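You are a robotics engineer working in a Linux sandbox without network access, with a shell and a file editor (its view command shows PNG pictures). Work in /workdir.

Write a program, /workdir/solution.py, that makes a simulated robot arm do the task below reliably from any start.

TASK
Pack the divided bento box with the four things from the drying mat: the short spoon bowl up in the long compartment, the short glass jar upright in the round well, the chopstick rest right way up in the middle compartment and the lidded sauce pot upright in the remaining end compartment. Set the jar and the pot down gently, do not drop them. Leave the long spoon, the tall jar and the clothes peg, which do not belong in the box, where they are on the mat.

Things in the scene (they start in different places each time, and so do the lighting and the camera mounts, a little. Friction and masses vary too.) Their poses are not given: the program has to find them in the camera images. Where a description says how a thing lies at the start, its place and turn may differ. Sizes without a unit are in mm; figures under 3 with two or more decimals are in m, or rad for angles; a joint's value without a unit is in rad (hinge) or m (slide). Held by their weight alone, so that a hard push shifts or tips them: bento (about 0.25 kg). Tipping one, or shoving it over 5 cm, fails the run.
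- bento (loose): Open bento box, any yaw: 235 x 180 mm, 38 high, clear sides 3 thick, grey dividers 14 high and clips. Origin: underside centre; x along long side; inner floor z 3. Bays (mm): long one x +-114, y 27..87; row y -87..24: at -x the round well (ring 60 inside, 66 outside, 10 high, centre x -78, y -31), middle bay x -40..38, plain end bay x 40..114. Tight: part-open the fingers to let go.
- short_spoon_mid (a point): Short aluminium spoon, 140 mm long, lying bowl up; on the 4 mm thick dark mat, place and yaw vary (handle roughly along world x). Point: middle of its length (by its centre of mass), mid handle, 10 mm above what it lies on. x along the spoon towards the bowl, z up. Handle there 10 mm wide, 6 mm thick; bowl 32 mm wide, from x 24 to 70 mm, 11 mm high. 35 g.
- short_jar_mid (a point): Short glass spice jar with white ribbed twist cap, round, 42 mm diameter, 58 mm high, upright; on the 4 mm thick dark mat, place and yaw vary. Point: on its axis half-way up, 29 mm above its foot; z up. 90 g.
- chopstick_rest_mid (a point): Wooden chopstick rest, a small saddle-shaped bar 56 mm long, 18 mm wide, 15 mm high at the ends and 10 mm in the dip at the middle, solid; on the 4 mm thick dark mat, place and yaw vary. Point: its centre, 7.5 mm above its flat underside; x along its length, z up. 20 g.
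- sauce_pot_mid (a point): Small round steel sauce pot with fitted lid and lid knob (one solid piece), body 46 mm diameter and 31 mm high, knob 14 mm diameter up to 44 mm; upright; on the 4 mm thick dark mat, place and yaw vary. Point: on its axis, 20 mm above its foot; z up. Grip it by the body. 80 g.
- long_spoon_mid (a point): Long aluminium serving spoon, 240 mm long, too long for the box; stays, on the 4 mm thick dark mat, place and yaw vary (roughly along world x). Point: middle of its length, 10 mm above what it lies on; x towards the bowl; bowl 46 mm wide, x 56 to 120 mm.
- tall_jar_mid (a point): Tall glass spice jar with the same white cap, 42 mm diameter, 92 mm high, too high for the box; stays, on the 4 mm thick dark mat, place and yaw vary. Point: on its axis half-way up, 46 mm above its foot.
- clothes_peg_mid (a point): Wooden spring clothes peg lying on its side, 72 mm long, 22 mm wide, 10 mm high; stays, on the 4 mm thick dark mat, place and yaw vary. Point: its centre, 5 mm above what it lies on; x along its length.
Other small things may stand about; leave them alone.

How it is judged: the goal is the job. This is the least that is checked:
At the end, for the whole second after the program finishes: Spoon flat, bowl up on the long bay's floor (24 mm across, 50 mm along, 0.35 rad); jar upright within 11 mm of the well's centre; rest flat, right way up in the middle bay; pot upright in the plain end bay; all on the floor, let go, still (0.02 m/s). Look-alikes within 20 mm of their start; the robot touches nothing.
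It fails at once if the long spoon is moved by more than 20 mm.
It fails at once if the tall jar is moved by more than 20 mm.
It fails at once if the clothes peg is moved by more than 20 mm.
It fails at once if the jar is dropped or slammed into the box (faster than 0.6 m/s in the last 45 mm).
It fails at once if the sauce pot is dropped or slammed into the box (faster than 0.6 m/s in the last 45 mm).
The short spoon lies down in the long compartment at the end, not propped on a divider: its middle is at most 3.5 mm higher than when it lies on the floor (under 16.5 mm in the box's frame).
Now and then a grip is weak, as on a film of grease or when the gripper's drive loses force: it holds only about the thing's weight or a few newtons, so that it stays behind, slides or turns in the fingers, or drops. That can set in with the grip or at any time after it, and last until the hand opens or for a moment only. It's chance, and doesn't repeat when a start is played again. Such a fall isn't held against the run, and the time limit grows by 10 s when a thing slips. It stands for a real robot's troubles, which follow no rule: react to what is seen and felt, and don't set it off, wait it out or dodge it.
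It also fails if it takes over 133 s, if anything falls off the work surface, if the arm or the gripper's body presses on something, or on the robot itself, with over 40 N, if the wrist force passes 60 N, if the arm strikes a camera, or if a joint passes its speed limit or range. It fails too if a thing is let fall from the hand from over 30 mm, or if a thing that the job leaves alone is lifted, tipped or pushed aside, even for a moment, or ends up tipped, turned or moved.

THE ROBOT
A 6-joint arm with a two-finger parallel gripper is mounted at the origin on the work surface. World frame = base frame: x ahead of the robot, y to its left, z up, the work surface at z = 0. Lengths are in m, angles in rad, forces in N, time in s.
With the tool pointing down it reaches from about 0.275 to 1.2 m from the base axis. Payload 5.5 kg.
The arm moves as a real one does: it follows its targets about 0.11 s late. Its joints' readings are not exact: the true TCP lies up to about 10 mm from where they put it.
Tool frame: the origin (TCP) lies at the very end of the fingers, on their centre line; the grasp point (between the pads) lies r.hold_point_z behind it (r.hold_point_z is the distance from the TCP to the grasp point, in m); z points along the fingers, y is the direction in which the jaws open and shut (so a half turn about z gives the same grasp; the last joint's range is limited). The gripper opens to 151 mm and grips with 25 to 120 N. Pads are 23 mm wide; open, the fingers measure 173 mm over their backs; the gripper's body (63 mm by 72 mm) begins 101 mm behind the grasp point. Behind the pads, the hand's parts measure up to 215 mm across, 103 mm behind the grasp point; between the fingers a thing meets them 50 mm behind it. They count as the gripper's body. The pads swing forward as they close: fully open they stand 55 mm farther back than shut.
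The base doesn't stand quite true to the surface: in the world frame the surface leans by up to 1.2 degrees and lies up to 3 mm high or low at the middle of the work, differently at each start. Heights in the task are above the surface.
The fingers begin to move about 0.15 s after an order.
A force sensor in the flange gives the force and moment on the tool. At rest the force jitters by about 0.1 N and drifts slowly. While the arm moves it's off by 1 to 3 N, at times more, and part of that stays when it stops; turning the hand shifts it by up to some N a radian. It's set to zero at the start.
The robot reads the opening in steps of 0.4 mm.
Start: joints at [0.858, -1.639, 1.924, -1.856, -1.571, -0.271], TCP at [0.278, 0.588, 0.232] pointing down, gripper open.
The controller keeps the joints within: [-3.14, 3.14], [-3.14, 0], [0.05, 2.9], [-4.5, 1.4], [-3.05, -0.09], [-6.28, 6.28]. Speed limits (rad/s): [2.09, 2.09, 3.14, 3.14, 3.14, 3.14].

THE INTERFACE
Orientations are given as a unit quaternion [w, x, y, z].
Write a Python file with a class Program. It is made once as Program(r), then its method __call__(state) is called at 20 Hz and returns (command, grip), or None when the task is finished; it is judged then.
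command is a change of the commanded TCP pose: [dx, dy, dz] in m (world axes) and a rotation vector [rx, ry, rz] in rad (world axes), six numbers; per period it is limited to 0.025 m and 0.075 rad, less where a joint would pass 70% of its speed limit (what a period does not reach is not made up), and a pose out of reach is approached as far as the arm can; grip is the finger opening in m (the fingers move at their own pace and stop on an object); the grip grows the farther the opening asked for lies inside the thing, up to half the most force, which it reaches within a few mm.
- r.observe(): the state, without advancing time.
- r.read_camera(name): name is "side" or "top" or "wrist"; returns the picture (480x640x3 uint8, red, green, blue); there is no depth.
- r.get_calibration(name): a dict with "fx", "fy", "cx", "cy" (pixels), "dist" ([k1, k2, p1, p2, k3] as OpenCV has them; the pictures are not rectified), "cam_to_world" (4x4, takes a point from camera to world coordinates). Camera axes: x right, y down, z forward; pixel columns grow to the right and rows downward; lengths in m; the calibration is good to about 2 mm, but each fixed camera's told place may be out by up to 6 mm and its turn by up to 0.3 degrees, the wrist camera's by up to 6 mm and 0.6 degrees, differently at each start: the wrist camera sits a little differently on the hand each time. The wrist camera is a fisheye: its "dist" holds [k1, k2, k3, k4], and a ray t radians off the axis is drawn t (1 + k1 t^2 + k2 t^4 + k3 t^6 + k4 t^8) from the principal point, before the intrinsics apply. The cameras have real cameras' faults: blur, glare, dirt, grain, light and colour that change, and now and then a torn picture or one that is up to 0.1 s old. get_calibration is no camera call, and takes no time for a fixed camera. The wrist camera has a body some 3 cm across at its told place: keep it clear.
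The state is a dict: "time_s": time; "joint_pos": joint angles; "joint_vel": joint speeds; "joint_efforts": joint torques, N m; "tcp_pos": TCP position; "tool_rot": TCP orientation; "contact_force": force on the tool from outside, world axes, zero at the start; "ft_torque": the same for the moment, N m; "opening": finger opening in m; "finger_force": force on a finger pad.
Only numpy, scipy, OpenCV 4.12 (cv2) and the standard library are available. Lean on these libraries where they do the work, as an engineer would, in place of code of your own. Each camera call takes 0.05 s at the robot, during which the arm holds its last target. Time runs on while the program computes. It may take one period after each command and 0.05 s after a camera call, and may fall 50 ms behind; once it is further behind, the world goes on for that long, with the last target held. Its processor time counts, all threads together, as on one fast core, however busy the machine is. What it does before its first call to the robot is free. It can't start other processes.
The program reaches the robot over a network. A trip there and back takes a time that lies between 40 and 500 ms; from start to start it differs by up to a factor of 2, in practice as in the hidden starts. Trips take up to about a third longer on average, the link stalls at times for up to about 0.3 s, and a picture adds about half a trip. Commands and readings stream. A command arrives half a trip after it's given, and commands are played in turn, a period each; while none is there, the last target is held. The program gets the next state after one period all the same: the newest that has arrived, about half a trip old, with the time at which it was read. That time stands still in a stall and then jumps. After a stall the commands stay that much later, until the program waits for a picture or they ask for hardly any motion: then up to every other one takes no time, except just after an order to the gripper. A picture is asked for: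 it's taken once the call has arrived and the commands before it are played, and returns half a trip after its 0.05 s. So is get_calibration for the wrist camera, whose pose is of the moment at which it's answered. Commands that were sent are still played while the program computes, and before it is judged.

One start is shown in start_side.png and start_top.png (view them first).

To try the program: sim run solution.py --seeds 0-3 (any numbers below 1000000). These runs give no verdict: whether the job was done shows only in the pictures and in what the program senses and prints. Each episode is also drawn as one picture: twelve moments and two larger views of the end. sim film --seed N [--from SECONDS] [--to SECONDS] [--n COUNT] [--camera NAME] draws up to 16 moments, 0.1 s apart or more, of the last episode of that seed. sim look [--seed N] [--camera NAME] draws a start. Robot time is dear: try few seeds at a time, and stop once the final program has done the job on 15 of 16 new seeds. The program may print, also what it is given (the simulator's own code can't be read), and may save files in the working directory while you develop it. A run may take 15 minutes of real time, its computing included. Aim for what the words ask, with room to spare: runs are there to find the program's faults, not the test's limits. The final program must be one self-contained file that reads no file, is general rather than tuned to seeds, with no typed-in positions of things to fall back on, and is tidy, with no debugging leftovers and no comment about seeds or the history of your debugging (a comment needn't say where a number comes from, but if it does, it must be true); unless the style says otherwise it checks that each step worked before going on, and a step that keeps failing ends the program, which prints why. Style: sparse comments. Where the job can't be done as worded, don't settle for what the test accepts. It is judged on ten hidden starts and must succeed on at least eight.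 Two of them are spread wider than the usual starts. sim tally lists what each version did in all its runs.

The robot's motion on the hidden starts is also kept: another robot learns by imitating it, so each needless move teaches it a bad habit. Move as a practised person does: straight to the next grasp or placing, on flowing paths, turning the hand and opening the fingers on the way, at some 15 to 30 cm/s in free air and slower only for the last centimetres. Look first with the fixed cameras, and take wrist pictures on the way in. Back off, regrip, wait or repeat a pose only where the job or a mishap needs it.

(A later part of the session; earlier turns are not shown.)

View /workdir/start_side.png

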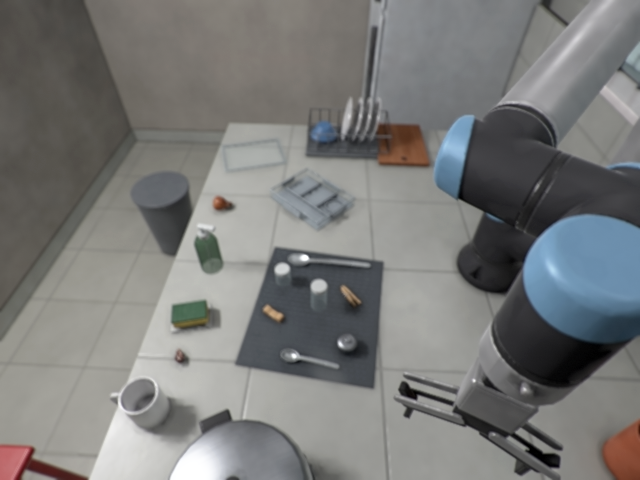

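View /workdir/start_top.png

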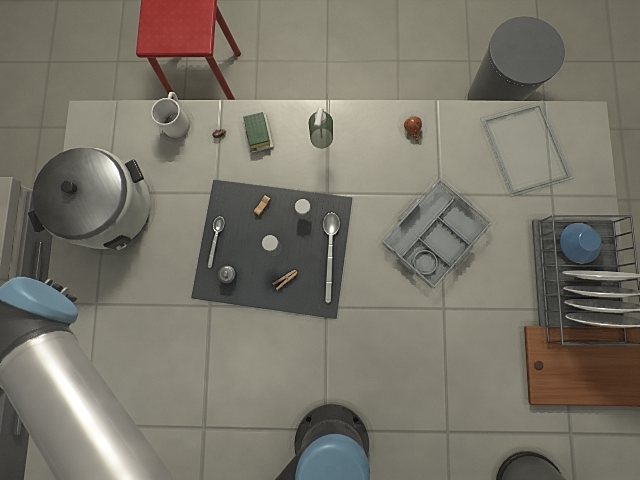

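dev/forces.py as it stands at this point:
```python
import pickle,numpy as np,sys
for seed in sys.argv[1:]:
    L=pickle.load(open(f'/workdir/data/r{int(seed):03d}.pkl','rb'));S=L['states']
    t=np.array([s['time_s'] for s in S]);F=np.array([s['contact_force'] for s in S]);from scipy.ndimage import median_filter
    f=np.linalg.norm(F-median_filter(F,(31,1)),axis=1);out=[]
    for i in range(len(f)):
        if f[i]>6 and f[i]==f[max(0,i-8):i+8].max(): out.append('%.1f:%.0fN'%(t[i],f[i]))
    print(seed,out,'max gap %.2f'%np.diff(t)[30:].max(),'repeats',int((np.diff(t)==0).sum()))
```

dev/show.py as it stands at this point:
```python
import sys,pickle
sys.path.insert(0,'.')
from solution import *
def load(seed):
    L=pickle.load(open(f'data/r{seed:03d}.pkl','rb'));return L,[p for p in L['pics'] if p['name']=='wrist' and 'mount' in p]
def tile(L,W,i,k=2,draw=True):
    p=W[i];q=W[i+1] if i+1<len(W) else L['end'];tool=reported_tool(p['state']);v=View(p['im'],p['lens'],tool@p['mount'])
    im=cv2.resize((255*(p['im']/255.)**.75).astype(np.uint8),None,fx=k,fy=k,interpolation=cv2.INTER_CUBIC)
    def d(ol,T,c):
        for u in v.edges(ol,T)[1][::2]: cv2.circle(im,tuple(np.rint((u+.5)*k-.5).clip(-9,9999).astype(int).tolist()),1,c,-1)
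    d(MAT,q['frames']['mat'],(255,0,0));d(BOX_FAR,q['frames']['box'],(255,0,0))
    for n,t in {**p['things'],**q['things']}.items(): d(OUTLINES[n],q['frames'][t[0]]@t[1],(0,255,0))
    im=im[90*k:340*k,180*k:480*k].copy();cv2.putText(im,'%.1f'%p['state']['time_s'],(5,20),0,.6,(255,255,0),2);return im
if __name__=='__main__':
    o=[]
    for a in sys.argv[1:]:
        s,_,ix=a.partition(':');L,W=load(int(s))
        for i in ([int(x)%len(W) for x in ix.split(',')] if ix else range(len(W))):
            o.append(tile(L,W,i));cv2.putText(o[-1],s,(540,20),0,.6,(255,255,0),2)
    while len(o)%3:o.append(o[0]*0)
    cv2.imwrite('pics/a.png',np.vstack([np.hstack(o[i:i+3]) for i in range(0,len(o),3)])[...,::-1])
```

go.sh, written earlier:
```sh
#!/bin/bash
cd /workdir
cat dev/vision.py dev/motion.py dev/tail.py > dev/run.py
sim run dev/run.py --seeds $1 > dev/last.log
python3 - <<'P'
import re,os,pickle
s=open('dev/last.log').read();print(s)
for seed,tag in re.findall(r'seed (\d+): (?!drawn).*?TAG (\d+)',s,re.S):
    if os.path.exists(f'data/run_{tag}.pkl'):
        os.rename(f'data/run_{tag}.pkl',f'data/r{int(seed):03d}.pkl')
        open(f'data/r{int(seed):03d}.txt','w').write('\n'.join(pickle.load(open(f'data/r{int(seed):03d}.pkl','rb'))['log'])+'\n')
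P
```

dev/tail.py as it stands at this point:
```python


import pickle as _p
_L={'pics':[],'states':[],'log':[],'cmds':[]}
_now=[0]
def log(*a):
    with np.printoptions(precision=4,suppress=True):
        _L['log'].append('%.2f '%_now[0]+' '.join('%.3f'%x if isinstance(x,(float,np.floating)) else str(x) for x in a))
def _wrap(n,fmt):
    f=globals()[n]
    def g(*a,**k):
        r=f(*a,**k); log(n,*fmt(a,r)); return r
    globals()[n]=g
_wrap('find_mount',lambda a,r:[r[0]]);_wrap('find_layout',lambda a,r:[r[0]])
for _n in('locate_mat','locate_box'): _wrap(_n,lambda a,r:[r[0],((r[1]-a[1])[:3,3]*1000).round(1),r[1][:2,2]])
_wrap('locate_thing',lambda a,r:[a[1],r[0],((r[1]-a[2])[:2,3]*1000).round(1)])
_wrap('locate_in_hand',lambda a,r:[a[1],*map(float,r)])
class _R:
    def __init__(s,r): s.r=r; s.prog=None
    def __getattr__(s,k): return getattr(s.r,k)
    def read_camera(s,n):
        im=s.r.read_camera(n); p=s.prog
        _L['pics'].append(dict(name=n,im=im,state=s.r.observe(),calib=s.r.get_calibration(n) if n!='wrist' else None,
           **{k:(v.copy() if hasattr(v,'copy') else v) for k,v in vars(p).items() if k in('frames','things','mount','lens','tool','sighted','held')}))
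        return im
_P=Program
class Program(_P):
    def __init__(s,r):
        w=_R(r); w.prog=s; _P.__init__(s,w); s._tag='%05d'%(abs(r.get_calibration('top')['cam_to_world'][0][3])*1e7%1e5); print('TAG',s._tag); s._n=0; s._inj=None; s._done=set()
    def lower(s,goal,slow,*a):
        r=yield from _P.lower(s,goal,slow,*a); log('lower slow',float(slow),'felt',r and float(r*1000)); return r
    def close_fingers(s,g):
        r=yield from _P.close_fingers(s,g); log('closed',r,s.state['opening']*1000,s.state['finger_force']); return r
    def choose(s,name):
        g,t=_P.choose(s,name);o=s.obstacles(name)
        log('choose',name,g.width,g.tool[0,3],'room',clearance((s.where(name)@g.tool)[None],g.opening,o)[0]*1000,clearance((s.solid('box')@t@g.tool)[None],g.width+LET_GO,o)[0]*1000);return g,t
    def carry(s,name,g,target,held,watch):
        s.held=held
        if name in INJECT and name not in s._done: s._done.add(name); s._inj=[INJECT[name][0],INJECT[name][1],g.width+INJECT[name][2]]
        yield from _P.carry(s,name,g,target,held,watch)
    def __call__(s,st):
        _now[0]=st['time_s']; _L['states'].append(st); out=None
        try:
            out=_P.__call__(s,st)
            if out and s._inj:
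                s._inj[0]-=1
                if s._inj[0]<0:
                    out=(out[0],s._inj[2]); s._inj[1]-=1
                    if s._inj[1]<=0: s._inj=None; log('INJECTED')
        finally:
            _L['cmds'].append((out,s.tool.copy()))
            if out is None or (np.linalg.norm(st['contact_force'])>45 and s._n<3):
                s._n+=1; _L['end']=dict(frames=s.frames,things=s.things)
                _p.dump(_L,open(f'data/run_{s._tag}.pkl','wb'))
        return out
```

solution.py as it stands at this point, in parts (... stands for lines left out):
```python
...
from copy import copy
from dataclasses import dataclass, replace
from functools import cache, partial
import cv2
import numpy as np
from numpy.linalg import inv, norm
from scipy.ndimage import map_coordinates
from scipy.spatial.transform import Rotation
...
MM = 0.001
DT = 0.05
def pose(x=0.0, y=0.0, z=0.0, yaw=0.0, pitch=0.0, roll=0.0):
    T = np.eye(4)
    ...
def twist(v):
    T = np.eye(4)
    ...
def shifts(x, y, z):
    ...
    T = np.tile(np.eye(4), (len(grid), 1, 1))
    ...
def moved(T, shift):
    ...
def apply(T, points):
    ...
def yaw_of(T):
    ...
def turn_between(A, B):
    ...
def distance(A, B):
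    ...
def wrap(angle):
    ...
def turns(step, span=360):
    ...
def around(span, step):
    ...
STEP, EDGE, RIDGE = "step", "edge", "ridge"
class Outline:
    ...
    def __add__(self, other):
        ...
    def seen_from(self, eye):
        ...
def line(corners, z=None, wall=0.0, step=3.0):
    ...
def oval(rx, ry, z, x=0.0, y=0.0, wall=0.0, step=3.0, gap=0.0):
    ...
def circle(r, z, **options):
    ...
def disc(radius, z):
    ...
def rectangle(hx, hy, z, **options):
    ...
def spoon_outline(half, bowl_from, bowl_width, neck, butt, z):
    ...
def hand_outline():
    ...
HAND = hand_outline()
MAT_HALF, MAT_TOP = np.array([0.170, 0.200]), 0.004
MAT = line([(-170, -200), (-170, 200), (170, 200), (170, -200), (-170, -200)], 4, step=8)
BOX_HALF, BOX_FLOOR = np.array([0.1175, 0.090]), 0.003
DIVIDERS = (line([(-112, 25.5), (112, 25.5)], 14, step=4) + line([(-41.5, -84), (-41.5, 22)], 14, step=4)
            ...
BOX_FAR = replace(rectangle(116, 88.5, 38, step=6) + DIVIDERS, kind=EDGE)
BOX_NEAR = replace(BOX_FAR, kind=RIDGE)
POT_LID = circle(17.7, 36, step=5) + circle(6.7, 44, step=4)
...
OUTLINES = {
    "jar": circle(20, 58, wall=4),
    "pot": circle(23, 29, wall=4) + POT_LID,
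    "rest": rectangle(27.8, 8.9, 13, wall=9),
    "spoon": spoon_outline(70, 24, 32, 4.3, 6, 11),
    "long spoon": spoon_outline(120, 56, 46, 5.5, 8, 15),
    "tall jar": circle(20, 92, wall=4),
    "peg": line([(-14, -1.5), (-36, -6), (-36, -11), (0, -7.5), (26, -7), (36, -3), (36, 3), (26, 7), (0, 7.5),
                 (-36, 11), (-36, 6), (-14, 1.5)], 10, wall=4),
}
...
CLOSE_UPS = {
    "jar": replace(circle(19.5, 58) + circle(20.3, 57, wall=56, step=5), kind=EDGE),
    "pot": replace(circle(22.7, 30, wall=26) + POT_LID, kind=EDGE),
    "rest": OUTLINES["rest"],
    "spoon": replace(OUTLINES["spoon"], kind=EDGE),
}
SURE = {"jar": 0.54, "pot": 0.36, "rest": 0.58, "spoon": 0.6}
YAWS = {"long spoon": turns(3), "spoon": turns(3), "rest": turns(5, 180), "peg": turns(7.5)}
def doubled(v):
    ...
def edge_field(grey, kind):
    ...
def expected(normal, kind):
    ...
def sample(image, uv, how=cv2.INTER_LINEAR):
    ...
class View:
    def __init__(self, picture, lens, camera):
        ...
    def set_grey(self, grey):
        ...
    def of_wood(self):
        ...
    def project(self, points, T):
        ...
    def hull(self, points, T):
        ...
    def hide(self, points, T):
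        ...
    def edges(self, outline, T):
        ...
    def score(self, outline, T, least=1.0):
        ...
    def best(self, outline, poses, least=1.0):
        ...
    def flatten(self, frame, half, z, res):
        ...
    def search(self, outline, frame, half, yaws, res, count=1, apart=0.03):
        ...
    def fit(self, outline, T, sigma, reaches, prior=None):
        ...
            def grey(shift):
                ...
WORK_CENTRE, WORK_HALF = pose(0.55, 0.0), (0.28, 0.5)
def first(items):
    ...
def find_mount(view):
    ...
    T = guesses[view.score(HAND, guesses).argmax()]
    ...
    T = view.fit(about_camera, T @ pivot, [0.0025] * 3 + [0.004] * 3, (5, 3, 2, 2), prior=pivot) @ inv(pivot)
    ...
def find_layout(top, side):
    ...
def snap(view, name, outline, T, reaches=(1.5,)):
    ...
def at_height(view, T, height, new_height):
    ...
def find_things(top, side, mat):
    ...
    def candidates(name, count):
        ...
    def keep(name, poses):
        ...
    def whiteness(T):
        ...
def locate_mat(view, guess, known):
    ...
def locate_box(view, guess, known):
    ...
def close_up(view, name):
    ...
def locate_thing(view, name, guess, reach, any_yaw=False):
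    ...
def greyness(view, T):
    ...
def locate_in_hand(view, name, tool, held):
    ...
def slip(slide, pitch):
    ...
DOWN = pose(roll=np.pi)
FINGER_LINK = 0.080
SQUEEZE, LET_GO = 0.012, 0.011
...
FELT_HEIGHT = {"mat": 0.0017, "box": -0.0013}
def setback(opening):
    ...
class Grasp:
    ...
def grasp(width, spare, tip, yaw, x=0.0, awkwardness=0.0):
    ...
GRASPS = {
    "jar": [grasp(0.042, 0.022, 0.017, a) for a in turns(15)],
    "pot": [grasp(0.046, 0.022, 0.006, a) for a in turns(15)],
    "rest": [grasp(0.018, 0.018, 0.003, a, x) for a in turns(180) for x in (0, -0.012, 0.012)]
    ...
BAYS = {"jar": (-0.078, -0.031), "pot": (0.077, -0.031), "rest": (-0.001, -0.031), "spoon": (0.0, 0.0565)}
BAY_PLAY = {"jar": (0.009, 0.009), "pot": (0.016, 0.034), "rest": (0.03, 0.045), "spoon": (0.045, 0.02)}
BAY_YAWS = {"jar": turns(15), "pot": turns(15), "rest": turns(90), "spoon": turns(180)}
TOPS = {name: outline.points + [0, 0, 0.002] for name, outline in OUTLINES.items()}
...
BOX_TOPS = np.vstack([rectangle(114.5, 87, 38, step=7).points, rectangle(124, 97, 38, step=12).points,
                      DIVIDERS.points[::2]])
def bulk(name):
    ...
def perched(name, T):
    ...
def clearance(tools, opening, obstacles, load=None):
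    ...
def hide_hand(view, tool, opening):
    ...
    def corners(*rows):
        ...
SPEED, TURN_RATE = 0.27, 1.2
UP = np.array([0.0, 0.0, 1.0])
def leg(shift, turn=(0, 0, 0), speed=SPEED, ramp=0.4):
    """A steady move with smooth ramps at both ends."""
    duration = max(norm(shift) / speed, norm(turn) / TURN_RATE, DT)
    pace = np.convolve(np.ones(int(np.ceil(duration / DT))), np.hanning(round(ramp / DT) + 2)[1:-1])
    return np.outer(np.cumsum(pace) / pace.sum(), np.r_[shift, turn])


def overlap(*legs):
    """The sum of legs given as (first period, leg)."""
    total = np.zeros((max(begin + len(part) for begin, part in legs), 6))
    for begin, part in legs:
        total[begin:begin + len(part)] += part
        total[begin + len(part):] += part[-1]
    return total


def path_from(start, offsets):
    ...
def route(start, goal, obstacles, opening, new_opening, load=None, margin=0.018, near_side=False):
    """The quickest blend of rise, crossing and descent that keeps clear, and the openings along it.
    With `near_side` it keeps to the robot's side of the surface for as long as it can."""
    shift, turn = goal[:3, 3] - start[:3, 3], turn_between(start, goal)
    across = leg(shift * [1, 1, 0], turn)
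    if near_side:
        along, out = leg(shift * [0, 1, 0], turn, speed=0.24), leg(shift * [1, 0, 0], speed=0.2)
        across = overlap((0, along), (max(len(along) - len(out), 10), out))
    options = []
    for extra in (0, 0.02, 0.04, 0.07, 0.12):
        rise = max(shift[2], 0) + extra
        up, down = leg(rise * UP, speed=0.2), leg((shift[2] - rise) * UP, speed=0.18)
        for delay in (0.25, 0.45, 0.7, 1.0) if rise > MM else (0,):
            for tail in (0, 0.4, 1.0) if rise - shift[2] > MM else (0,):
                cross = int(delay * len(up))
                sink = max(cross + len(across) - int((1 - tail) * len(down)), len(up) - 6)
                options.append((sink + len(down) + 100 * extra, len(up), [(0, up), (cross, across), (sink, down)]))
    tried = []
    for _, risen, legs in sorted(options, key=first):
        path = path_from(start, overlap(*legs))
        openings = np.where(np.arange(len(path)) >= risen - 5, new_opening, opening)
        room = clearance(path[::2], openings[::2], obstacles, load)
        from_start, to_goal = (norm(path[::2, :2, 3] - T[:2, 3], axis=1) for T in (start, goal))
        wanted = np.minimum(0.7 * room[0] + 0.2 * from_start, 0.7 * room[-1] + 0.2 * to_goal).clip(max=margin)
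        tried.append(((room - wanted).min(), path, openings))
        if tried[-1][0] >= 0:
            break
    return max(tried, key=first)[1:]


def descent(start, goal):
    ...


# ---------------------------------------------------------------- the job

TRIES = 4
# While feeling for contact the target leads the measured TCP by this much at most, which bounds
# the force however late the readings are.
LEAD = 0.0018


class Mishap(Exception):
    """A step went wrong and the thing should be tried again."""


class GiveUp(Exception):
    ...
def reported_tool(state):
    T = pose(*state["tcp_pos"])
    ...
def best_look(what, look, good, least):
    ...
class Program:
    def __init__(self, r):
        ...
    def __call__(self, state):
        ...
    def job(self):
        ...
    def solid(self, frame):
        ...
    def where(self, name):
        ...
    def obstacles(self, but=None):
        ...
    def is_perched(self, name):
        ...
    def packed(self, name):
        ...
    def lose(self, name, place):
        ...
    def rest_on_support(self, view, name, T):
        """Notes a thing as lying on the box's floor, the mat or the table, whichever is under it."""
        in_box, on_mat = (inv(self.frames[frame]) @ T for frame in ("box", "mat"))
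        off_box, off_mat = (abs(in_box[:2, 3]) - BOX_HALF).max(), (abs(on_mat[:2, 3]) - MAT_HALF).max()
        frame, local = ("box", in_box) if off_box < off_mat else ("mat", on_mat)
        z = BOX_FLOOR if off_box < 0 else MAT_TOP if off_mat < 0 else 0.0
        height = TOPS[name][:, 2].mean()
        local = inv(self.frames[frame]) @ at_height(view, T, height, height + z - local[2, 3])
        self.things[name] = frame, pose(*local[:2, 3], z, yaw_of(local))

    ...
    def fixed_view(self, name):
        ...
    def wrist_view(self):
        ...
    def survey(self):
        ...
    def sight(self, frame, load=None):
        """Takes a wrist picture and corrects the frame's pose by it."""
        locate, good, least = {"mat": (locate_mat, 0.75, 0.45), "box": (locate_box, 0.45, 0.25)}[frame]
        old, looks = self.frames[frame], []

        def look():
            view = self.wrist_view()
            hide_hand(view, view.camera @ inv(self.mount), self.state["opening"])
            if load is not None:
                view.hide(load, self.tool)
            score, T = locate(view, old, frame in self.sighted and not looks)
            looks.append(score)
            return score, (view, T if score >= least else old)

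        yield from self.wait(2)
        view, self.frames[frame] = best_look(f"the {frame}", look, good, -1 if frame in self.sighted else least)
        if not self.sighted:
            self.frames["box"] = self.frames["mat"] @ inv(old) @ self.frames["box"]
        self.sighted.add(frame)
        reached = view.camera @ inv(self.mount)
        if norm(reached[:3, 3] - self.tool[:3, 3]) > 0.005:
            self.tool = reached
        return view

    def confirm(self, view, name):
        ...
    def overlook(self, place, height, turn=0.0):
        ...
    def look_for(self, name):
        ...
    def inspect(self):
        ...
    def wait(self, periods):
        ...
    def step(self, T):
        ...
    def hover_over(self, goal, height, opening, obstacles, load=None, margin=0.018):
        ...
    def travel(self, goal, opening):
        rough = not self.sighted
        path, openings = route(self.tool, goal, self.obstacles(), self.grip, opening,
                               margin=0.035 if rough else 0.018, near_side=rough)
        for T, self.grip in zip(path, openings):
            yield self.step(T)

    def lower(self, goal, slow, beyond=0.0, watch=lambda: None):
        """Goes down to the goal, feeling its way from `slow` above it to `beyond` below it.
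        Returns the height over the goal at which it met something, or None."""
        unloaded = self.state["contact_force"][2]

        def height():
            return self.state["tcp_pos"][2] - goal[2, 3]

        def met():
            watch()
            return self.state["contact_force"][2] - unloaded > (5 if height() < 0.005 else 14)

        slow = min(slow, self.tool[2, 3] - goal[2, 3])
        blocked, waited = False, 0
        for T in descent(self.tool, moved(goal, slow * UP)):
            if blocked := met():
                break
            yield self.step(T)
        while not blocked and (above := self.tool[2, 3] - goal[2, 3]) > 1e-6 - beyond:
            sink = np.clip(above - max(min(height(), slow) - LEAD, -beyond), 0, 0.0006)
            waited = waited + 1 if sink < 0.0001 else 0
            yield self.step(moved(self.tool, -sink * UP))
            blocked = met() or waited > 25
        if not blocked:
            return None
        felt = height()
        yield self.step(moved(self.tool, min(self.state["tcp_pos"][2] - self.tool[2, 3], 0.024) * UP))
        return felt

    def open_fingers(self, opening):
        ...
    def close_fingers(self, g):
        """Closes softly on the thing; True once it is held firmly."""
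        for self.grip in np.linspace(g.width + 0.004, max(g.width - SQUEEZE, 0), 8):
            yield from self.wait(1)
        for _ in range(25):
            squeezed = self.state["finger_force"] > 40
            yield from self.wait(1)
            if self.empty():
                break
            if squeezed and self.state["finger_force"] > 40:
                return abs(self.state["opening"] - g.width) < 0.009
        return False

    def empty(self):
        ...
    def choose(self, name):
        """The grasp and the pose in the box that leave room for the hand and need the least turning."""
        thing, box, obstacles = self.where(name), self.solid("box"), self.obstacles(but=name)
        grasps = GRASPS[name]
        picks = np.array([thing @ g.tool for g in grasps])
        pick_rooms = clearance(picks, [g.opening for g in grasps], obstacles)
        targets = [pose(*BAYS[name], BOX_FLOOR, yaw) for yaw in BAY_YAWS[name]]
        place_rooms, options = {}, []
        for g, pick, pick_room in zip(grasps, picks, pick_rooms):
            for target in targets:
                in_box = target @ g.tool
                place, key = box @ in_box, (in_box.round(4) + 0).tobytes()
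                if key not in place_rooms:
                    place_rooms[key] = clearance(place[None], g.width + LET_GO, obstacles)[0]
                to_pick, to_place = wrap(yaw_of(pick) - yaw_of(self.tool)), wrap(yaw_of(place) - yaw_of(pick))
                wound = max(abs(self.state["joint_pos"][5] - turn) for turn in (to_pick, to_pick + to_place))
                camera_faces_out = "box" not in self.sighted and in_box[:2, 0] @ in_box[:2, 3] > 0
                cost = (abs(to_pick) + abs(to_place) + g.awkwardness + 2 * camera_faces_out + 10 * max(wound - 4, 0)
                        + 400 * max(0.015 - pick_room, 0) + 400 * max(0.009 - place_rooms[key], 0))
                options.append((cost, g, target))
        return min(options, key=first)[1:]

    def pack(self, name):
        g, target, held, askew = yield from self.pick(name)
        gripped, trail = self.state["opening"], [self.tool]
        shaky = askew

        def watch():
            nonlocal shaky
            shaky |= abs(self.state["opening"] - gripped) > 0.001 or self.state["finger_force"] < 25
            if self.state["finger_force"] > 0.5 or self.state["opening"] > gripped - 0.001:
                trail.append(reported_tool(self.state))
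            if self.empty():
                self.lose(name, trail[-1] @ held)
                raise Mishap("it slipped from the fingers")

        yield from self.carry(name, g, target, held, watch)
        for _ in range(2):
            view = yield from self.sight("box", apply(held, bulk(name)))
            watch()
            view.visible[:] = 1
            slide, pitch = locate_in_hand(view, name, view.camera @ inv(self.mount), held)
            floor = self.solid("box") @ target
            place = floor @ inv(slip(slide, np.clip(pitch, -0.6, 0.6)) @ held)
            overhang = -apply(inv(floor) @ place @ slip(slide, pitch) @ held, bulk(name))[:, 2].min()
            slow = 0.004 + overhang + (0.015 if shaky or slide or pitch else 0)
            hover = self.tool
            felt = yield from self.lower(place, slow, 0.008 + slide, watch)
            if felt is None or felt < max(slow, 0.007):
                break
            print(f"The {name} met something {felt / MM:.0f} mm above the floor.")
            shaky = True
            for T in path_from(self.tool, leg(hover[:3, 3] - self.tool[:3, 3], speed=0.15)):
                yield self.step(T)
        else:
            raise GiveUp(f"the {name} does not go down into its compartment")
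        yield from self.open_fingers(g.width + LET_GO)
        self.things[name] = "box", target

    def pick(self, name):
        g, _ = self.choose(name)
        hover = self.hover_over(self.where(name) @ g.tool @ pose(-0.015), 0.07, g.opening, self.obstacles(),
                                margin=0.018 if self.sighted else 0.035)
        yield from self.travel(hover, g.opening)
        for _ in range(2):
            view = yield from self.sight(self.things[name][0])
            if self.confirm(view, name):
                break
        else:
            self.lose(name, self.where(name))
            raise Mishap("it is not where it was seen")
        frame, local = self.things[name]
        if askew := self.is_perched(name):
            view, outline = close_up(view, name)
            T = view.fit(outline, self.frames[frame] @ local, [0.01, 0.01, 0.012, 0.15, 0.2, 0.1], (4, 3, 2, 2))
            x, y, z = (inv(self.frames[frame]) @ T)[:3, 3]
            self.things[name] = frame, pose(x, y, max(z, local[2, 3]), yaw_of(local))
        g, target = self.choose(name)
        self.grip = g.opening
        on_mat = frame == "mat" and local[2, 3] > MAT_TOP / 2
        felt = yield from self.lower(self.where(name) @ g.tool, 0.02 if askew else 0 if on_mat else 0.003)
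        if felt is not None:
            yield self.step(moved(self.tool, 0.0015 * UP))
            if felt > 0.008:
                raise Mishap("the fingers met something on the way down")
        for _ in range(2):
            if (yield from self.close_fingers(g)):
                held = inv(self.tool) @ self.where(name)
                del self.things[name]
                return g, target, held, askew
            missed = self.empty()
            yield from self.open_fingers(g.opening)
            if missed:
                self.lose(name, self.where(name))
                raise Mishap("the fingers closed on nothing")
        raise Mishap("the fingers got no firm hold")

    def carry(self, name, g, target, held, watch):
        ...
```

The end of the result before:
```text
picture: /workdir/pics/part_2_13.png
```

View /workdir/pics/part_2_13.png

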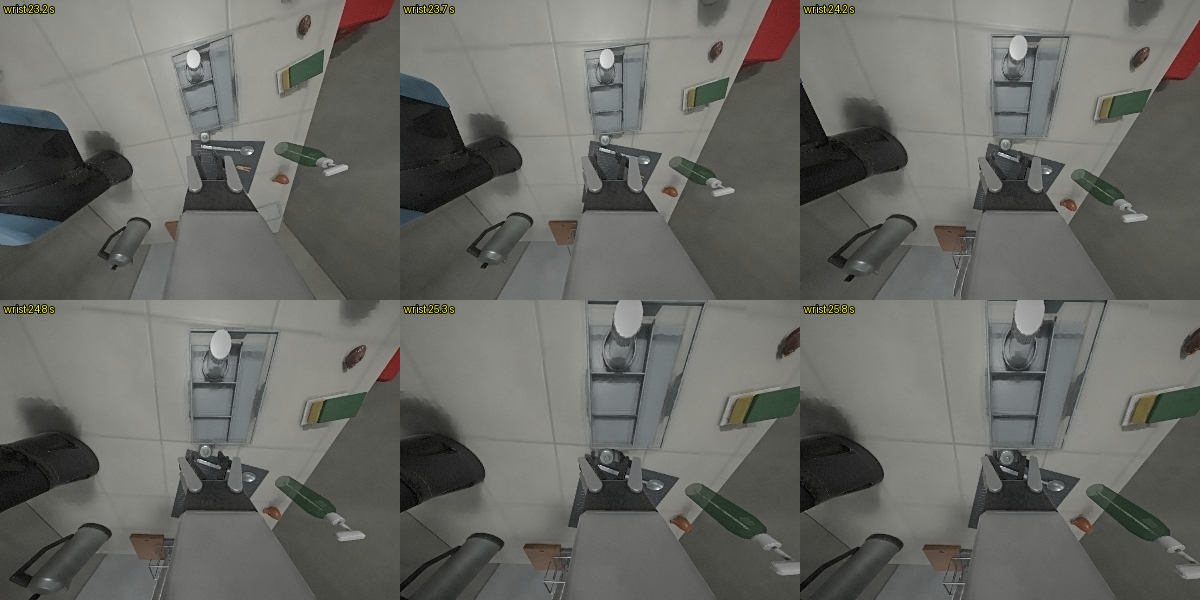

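```bash
cd /workdir; python3 - <<'E'
s=open('solution.py').read()
def rep(a,b,n=1):
    global s
    assert s.count(a)==n,(a,s.count(a)); s=s.replace(a,b)
rep("z = BOX_FLOOR if off_box < 0 else MAT_TOP if off_mat < 0 else 0.0","z = BOX_FLOOR if off_box < 0 else np.interp(off_mat, [0, 0.045], [MAT_TOP, 0])")
rep('''        on_mat = frame == "mat" and local[2, 3] > MAT_TOP / 2
        felt = yield from self.lower(self.where(name) @ g.tool, 0.02 if askew else 0 if on_mat else 0.003)
        if felt is not None:
            yield self.step(moved(self.tool, 0.0015 * UP))
''','''        # Heights are less sure off the mat: grip higher there, and feel the way.
        off_mat = frame != "mat" or (abs(local[:2, 3]) > MAT_HALF).any()
        goal = moved(self.where(name) @ g.tool, off_mat * (0.0005 if name in YAWS else 0.006) * UP)
        felt = yield from self.lower(goal, 0.012 if askew else 0.003 * off_mat, LEAD_EMPTY)
        if felt is not None:
            yield self.step(moved(self.tool, (0.001 + setback(g.opening) - setback(g.width - SQUEEZE / 2)) * UP))
''')
rep("return g, target, held, askew","return g, target, held, off_mat")
rep('''        g, target, held, askew = yield from self.pick(name)
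        gripped, trail = self.state["opening"], [self.tool]
        shaky = askew
''','''        g, target, held, shaky = yield from self.pick(name)
        gripped, trail = self.state["opening"], [self.tool]
''')
rep("LEAD = 0.0018","LEAD_LOADED, LEAD_EMPTY = 0.0018, 0.0009")
rep("def lower(self, goal, slow, beyond=0.0","def lower(self, goal, slow, lead, beyond=0.0")
rep("slow) - LEAD, -beyond)","slow) - lead, -beyond)")
rep("self.lower(place, slow, 0.008","self.lower(place, slow, LEAD_LOADED, 0.008")
rep("waited = waited + 1 if sink < 0.0001 else 0","waited = waited + 1 if sink < 0.00005 else 0")
open('solution.py','w').write(s)
E
sed -i "s/\['contact_force'\])>45 and s._n<3/['contact_force'])>30 and s._n<6/" dev/tail.py
dev/go.sh 13 "dict(pot=(22,6,.004),rest=(0,10,.002),spoon=(20,6,.004))"; dev/go.sh 14 "dict(jar=(62,6,.004),pot=(45,6,.004),rest=(24,6,.004),spoon=(0,10,.002))"; cat data/r013.txt data/r014.txt | grep -v choose; python3 dev/forces.py 13 14
```

```text
seed 13: ran (49.8 s, 1.75 s of it while the program computed)
  peaks (forces smoothed over 0.04 s; joint_speed as a share of its limit): {'wrist_N': 19.96, 'joint_speed': 0.43}
  printed:
    TAG 76258
    The pot: it slipped from the fingers.
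    The rest: it slipped from the fingers.
    The spoon: it slipped from the fingers.
    Stopped: the spoon is not to be found the right way up near where it was last known.
seed 13 drawn, picture: /workdir/pics/film_36_13.png
1 run

seed 14: ran (29.48 s, 1.13 s of it while the program computed)
  peaks (forces smoothed over 0.04 s; joint_speed as a share of its limit): {'wrist_N': 13.34, 'joint_speed': 0.45}
  printed:
    TAG 85735
    The jar: it slipped from the fingers.
    The pot: it slipped from the fingers.
    Stopped: the pot is not to be found the right way up near where it was last known.
seed 14 drawn, picture: /workdir/pics/film_37_14.png
1 run

0.00 find_mount 0.824
0.00 find_layout 0.658
4.66 locate_mat 0.949 [ 0.3 -4.8  2.8] [-0.0053 -0.0019]
4.66 locate_thing jar 0.814 [0. 0.]
4.66 locate_thing jar 0.814 [0. 0.]
5.88 lower slow 0.000 felt None
6.33 closed True 39.861 60.067
8.38 locate_box 0.628 [-3.7  7.7  7.3] [-0.0009  0.0042]
8.38 locate_in_hand jar 0.000 0.000
10.43 lower slow 0.004 felt -1.442
13.32 locate_mat 0.921 [-1.8 -3.8  0.7] [-0.0017 -0.0007]
13.32 locate_thing pot 0.612 [ 0.3 -0.6]
13.32 locate_thing pot 0.612 [ 0.3 -0.6]
14.44 lower slow 0.000 felt None
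14.89 closed True 43.344 60.735
16.24 INJECTED
17.84 locate_box 0.698 [ 1.  -5.2  1.4] [-0.0007  0.0031]
17.84 locate_thing pot 0.638 [ -1.3 -22.7]
18.81 locate_box 0.680 [-0.   1.3 -1.8] [-0.0016  0.0028]
18.81 locate_thing pot 0.615 [-0.1 -0.4]
18.81 locate_thing pot 0.615 [-0.1 -0.4]
20.52 lower slow 0.003 felt None
20.98 closed True 42.570 60.220
22.12 locate_box 0.612 [0.2 2.7 0.8] [-0.0019  0.0014]
22.12 locate_in_hand pot 0.000 0.000
25.73 lower slow 0.019 felt 1.834
28.02 locate_mat 0.960 [ 1.1  2.6 -0.7] [-0.0017 -0.0004]
28.02 locate_thing rest 0.956 [-1.4  0.5]
28.02 locate_thing rest 0.956 [-1.4  0.5]
29.19 lower slow 0.000 felt None
29.69 closed True 12.384 61.300
30.14 INJECTED
31.69 locate_mat 0.940 [ 0.9  1.7 -0.3] [-0.0015 -0.0032]
31.69 locate_thing rest 0.940 [  7.8 -61.2]
32.66 locate_mat 0.964 [-0.7 -0.4 -1.1] [-0.0003  0.001 ]
32.66 locate_thing rest 0.950 [0. 0.]
32.66 locate_thing rest 0.950 [0. 0.]
33.83 lower slow 0.000 felt None
34.33 closed True 12.771 61.375
36.58 locate_box 0.621 [-1.4  1.  -2.4] [-0.0053  0.0006]
36.58 locate_in_hand rest 0.000 0.000
38.34 lower slow 0.004 felt -0.632
41.29 locate_mat 0.968 [-1.  -2.2  0.9] [-0.0001  0.0018]
41.29 locate_thing spoon 0.864 [0.3 0.2]
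41.29 locate_thing spoon 0.864 [0.3 0.2]
42.49 lower slow 0.000 felt None
43.04 closed True 4.257 57.369
44.29 INJECTED
45.79 locate_mat 0.977 [ 1.4  2.5 -0.2] [-0.0035 -0.0025]
45.79 locate_thing spoon 0.568 [-16.4 -42.6]
48.05 locate_mat 0.973 [-0.6  0.1  1.2] [-0.0042 -0.0029]
48.05 locate_thing spoon 0.541 [-14.4 -41.2]
0.00 find_mount 0.846
0.00 find_layout 0.600
5.14 locate_mat 0.956 [11.3 -8.3  1.2] [-0.0256  0.012 ]
5.14 locate_thing jar 0.723 [-0.5  0.3]
5.14 locate_thing jar 0.723 [-0.5  0.3]
6.38 lower slow 0.000 felt None
6.84 closed True 39.861 60.188
8.49 locate_mat 0.943 [-2.1  1.7  1.6] [-0.0229  0.0129]
8.49 locate_thing jar 0.826 [1. 1.]
9.43 locate_mat 0.944 [0.2 1.3 0.2] [-0.0228  0.0132]
9.43 locate_thing jar 0.664 [-0.6  0.3]
9.43 locate_thing jar 0.664 [-0.6  0.3]
10.52 INJECTED
10.62 lower slow 0.000 felt None
11.07 closed True 39.861 60.406
13.77 locate_box 0.784 [-0.   8.6  8.8] [-0.028   0.0164]
13.77 locate_in_hand jar 0.008 0.000
17.34 lower slow 0.019 felt -1.417
20.14 locate_mat 0.933 [ 0.4  0.  -0.2] [-0.0232  0.0107]
20.14 locate_thing pot 0.504 [-0.  -0.1]
20.14 locate_thing pot 0.504 [-0.  -0.1]
21.33 lower slow 0.000 felt None
21.83 closed True 43.344 61.659
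24.33 INJECTED
24.68 locate_box 0.576 [-2.   1.7 -1.2] [-0.0282  0.0156]
24.68 locate_in_hand pot 0.000 0.000
25.83 locate_box 0.759 [ 1.7 -1.8  2.7] [-0.028   0.0152]
25.83 locate_thing pot 0.278 [-24.9  -8.6]
27.93 locate_box 0.622 [-0.7  1.5  1.2] [-0.0267  0.0155]
27.93 locate_thing pot 0.304 [-22.5  -1.2]
13 ['6.3:19N', '10.4:17N', '14.8:22N', '20.9:19N', '25.8:19N', '29.6:20N', '34.3:21N', '38.3:21N', '43.0:14N'] max gap 0.40 repeats 12
14 ['6.9:7N', '11.1:7N', '17.4:16N', '21.8:8N'] max gap 0.32 repeats 0
```

```bash
cd /workdir; python3 dev/show.py 13:-2,-1 14:-3,-2,-1,4
```

View /workdir/pics/a.png

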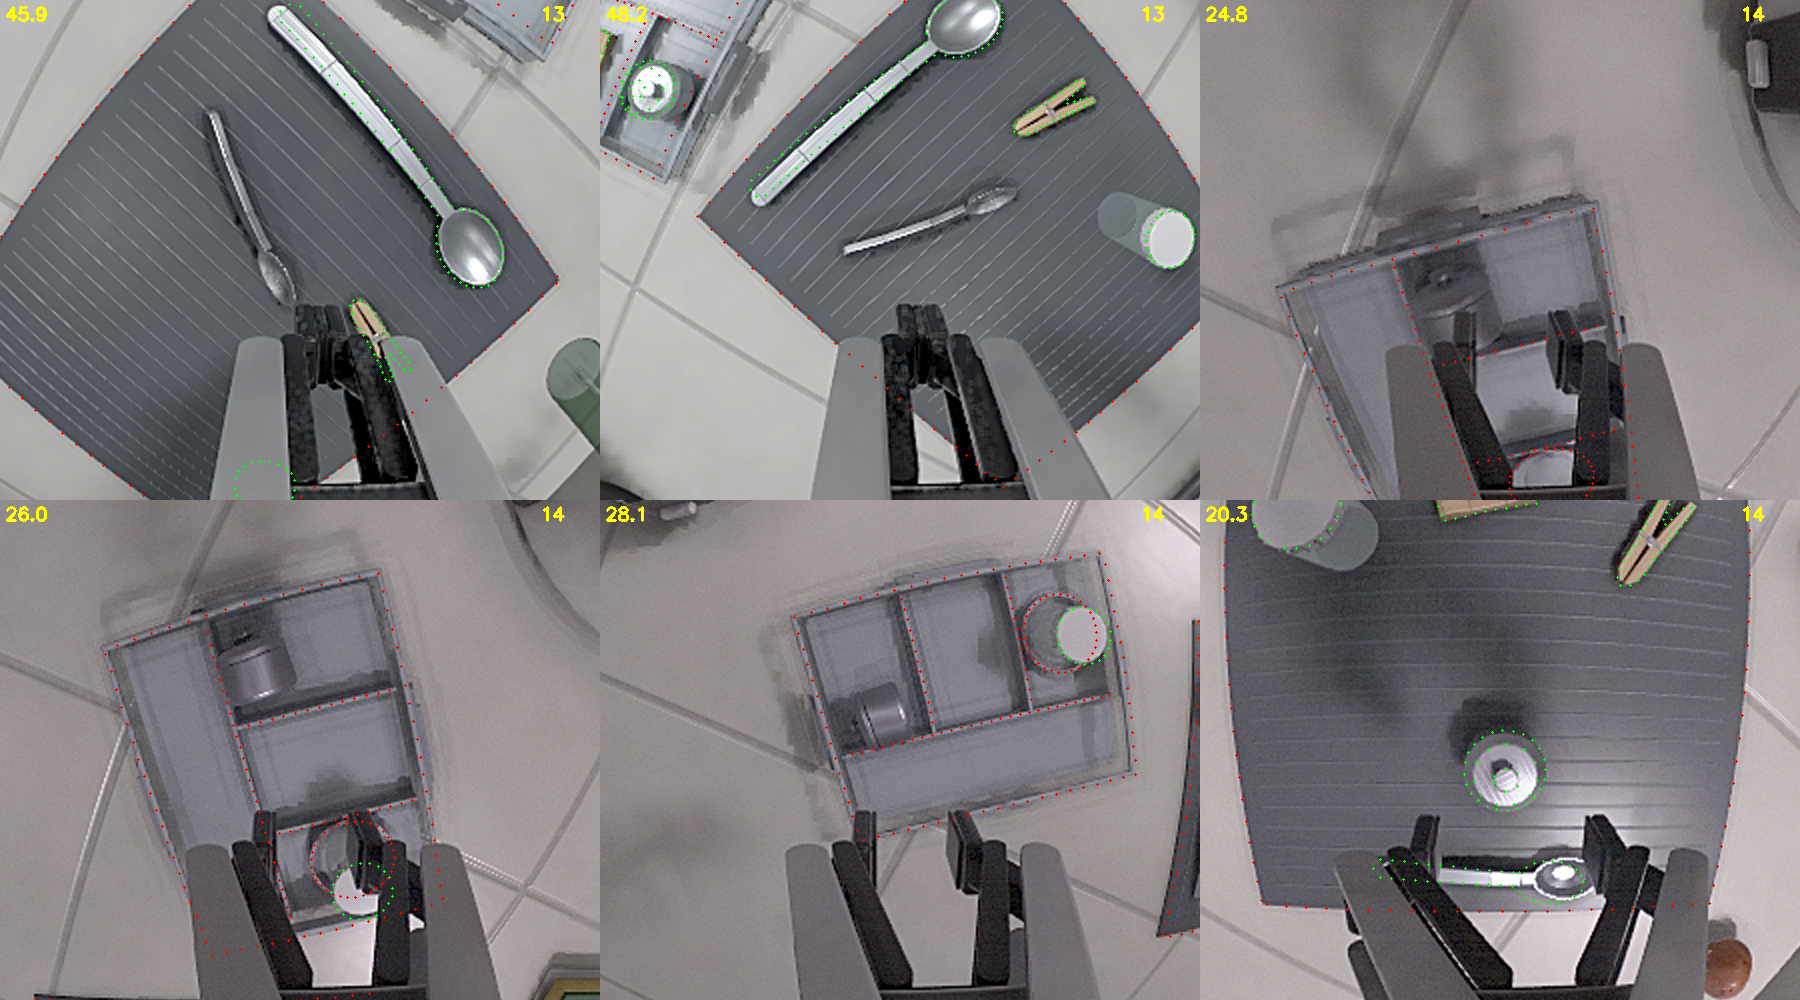

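```bash
cd /workdir; python3 - <<'E'
s=open('solution.py').read()
def rep(a,b,n=1):
    global s
    assert s.count(a)==n,(a,s.count(a)); s=s.replace(a,b)
a=s.index("    across = leg(shift * [1, 1, 0], turn)\n");b=s.index("    options = []\n    for extra")
s=s[:a]+"    across = (bowed_leg if near_side else leg)(shift * [1, 1, 0], turn)\n"+s[b:]
rep("def overlap(",'''def bowed_leg(shift, turn):
    """A leg that sets off sideways and reaches out late."""
    u = np.linspace(0, 1, 60)
    curve = np.c_[u ** 2, u, u] * shift
    length = np.r_[0, np.cumsum(norm(np.diff(curve, axis=0), axis=1))]
    offsets = leg([length[-1], 0, 0], turn)
    offsets[:, :3] = np.transpose([np.interp(offsets[:, 0], length, part) for part in curve.T])
    return offsets


def overlap(''')
rep("With `near_side` it keeps to the robot's side of the surface for as long as it can.","With `near_side` it bows towards the robot's side of the surface.")
rep("self.tool[:3, 3]) > 0.005:","self.tool[:3, 3]) > 0.002:")
rep('''        for T, self.grip in zip(path, openings):
            yield''','''        for T, grip in zip(path, openings):
            self.grip = float(grip)
            yield''')
rep('''        for self.grip in np.linspace(g.width + 0.004, max(g.width - SQUEEZE, 0), 8):
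''','''        for grip in np.linspace(g.width + 0.004, max(g.width - SQUEEZE, 0), 8):
            self.grip = float(grip)
''')
a=s.index("                camera_faces_out =");b=s.index("                options.append((cost")
s=s[:a]+'''                poor_first_view = "box" not in self.sighted and in_box[:2, 0] @ in_box[:2, 3] > 0
                camera_out = max(abs(T[1] @ self.mount[:, 3]) for T in (pick, place)) - WORK_HALF[1] + 0.04
                cost = (abs(to_pick) + abs(to_place) + g.awkwardness + 2 * poor_first_view
                        + 10 * max(wound - 4, 0) + 60 * max(camera_out, 0)
                        + 400 * max(0.015 - pick_room, 0) + 400 * max(0.009 - place_rooms[key], 0))
'''+s[b:]
rep('''gripped, trail = self.state["opening"], [self.tool]''','''gripped, last_held = self.state["opening"], self.tool''')
rep("nonlocal shaky","nonlocal shaky, last_held")
rep("trail.append(reported_tool(self.state))","last_held = reported_tool(self.state)")
rep("trail[-1] @ held","last_held @ held")
rep("    def pack(self, name):\n",'''    def pack(self, name):
''')
rep('''            view.visible[:] = 1
''','''            view.visible[:] = 1  # the thing itself was masked for the box's fit
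''')
open('solution.py','w').write(s)
E
dev/go.sh 15-18; for i in 15 16 17 18; do echo == $i; python3 - $i <<'E'
import sys,re
t=open(f'/workdir/data/r0{sys.argv[1]}.txt').read()
for k in ('locate_mat (\S+)','locate_box (\S+)','locate_thing (\w+ \S+)','in_hand (.*)','slow (.*)','room (.*)'): print(k[:12],list(dict.fromkeys(re.findall(k,t))))
E
done 2>/dev/null
python3 - <<'E'
import pickle,numpy as np,cv2
im=np.full((900,1800,3),255,np.uint8)
for r,seed in enumerate((15,17)):
    L=pickle.load(open(f'/workdir/data/r0{seed}.pkl','rb'));S=L['states']
    t=np.array([s['time_s'] for s in S]);P=np.array([s['tcp_pos'] for s in S]);k=np.r_[True,np.diff(t)>.01];t,P=t[k],P[k]
    v=np.linalg.norm(np.diff(P,axis=0),axis=1)/np.diff(t);o=np.array([s['opening'] for s in S])[k];y0=430+r*450
    for y in (0,.1,.2,.3): cv2.line(im,(0,int(y0-y*1200)),(1800,int(y0-y*1200)),(220,220,220))
    for a,c in((np.r_[0,v],(0,0,255)),(P[:,2],(255,0,0)),(o,(0,160,0))): cv2.polylines(im,[np.c_[t*42,y0-a*1200].astype(np.int32)],False,c,2)
cv2.imwrite('/workdir/pics/a.png',im)
E
```

View /workdir/pics/a.png

```text
seed 15: ran (38.38 s, 1.43 s of it while the program computed)
  peaks (forces smoothed over 0.04 s; joint_speed as a share of its limit): {'wrist_N': 22.95, 'joint_speed': 0.53}
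  printed:
    TAG 15941
    All four things are seen in their places.
seed 16: ran (44.79 s, 1.1 s of it while the program computed)
  peaks (forces smoothed over 0.04 s; joint_speed as a share of its limit): {'wrist_N': 18.24, 'joint_speed': 0.37}
  printed:
    TAG 16823
    The rest: it slipped from the fingers.
    All four things are seen in their places.
seed 17: ran (45.84 s, 1.31 s of it while the program computed)
  peaks (forces smoothed over 0.04 s; joint_speed as a share of its limit): {'wrist_N': 22.54, 'joint_speed': 0.3}
  printed:
    TAG 12192
    All four things are seen in their places.
seed 18: ran (52.11 s, 1.52 s of it while the program computed)
  peaks (forces smoothed over 0.04 s; joint_speed as a share of its limit): {'wrist_N': 33.11, 'joint_speed': 0.38}
  printed:
    TAG 89444
    The rest: it slipped from the fingers.
    All four things are seen in their places.
seed 15 drawn, picture: /workdir/pics/film_41_15.png
seed 16 drawn, picture: /workdir/pics/film_41_16.png
seed 17 drawn, picture: /workdir/pics/film_41_17.png
seed 18 drawn, picture: /workdir/pics/film_41_18.png
4 run

== 15
locate_mat ( ['0.972', '0.966', '0.978', '0.922']
locate_box ( ['0.755', '0.581', '0.620', '0.595', '0.796']
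locate_thing ['jar 0.826', 'jar 0.825', 'pot 0.599', 'rest 0.950', 'spoon 0.841', 'jar 0.743', 'pot 0.539', 'rest 0.956', 'spoon 0.690']
in_hand (.*) ['jar 0.000 0.000', 'pot 0.000 0.000', 'rest 0.000 0.000', 'spoon 0.000 0.000']
slow (.*) ['0.000 felt None', '0.019 felt None', '0.004 felt -0.760', '0.004 felt 0.890', '0.004 felt 0.839']
room (.*) ['55.104 11.751', '55.760 11.751', '17.629 12.138', '17.473 12.138', '31.715 8.536', '32.931 8.536', '65.930 7.071', '64.900 7.071']
== 16
locate_mat ( ['0.963', '0.921', '0.972', '0.969', '0.971', '0.918']
locate_box ( ['0.863', '0.773', '0.588', '0.676', '0.835']
locate_thing ['jar 0.686', 'pot 0.562', 'rest 0.960', 'rest 0.950', 'rest 0.955', 'spoon 0.879', 'jar 0.767', 'pot 0.572', 'pot 0.500', 'rest 0.944', 'rest 0.943', 'spoon 0.725', 'spoon 0.723']
in_hand (.*) ['jar 0.000 0.000', 'pot 0.000 0.000', 'rest 0.000 0.000', 'spoon 0.000 0.000']
slow (.*) ['0.000 felt None', '0.004 felt 0.250', '0.004 felt 0.269', '0.004 felt -0.283', '0.004 felt 0.085']
room (.*) ['26.284 11.751', '17.223 11.751', '21.752 12.411', '20.794 12.411', '29.839 8.727', '27.847 8.727', '26.152 8.727', '66.814 7.071', '67.183 7.071']
== 17
locate_mat ( ['0.955', '0.978', '0.966', '0.968']
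locate_box ( ['0.801', '0.632', '0.685', '0.572', '0.693']
locate_thing ['jar 0.703', 'pot 0.584', 'rest 0.925', 'spoon 0.825', 'jar 0.470', 'pot 0.596', 'rest 0.933', 'spoon 0.774']
in_hand (.*) ['jar 0.000 0.000', 'pot 0.000 0.000', 'rest 0.000 0.000', 'spoon 0.000 0.000']
slow (.*) ['0.000 felt None', '0.004 felt -1.214', '0.004 felt 1.278', '0.019 felt -2.089', '0.004 felt -2.086']
room (.*) ['17.326 11.751', '15.900 11.751', '21.903 12.411', '20.999 12.411', '30.752 8.715', '32.252 8.715', '93.667 7.071', '92.822 7.071']
== 18
locate_mat ( ['0.876', '0.928', '0.880', '0.873', '0.887', '0.850']
locate_box ( ['0.825', '0.752', '0.589', '0.624', '0.709']
locate_thing ['jar 0.770', 'pot 0.608', 'rest 0.906', 'rest 0.900', 'rest 0.911', 'spoon 0.839', 'jar 0.703', 'pot 0.473', 'rest 0.884', 'spoon 0.769']
in_hand (.*) ['jar 0.000 0.000', 'pot 0.000 0.000', 'rest 0.000 0.000', 'spoon 0.000 0.000']
slow (.*) ['0.000 felt None', '0.004 felt 0.350', '0.004 felt 1.386', '0.019 felt -2.689', '0.004 felt -2.829']
room (.*) ['23.482 11.751', '45.566 7.629', '26.937 12.138', '26.160 12.138', '92.416 8.650', '93.225 8.650', '92.839 8.650', '93.028 8.650', '70.244 7.071', '68.445 7.071']
```

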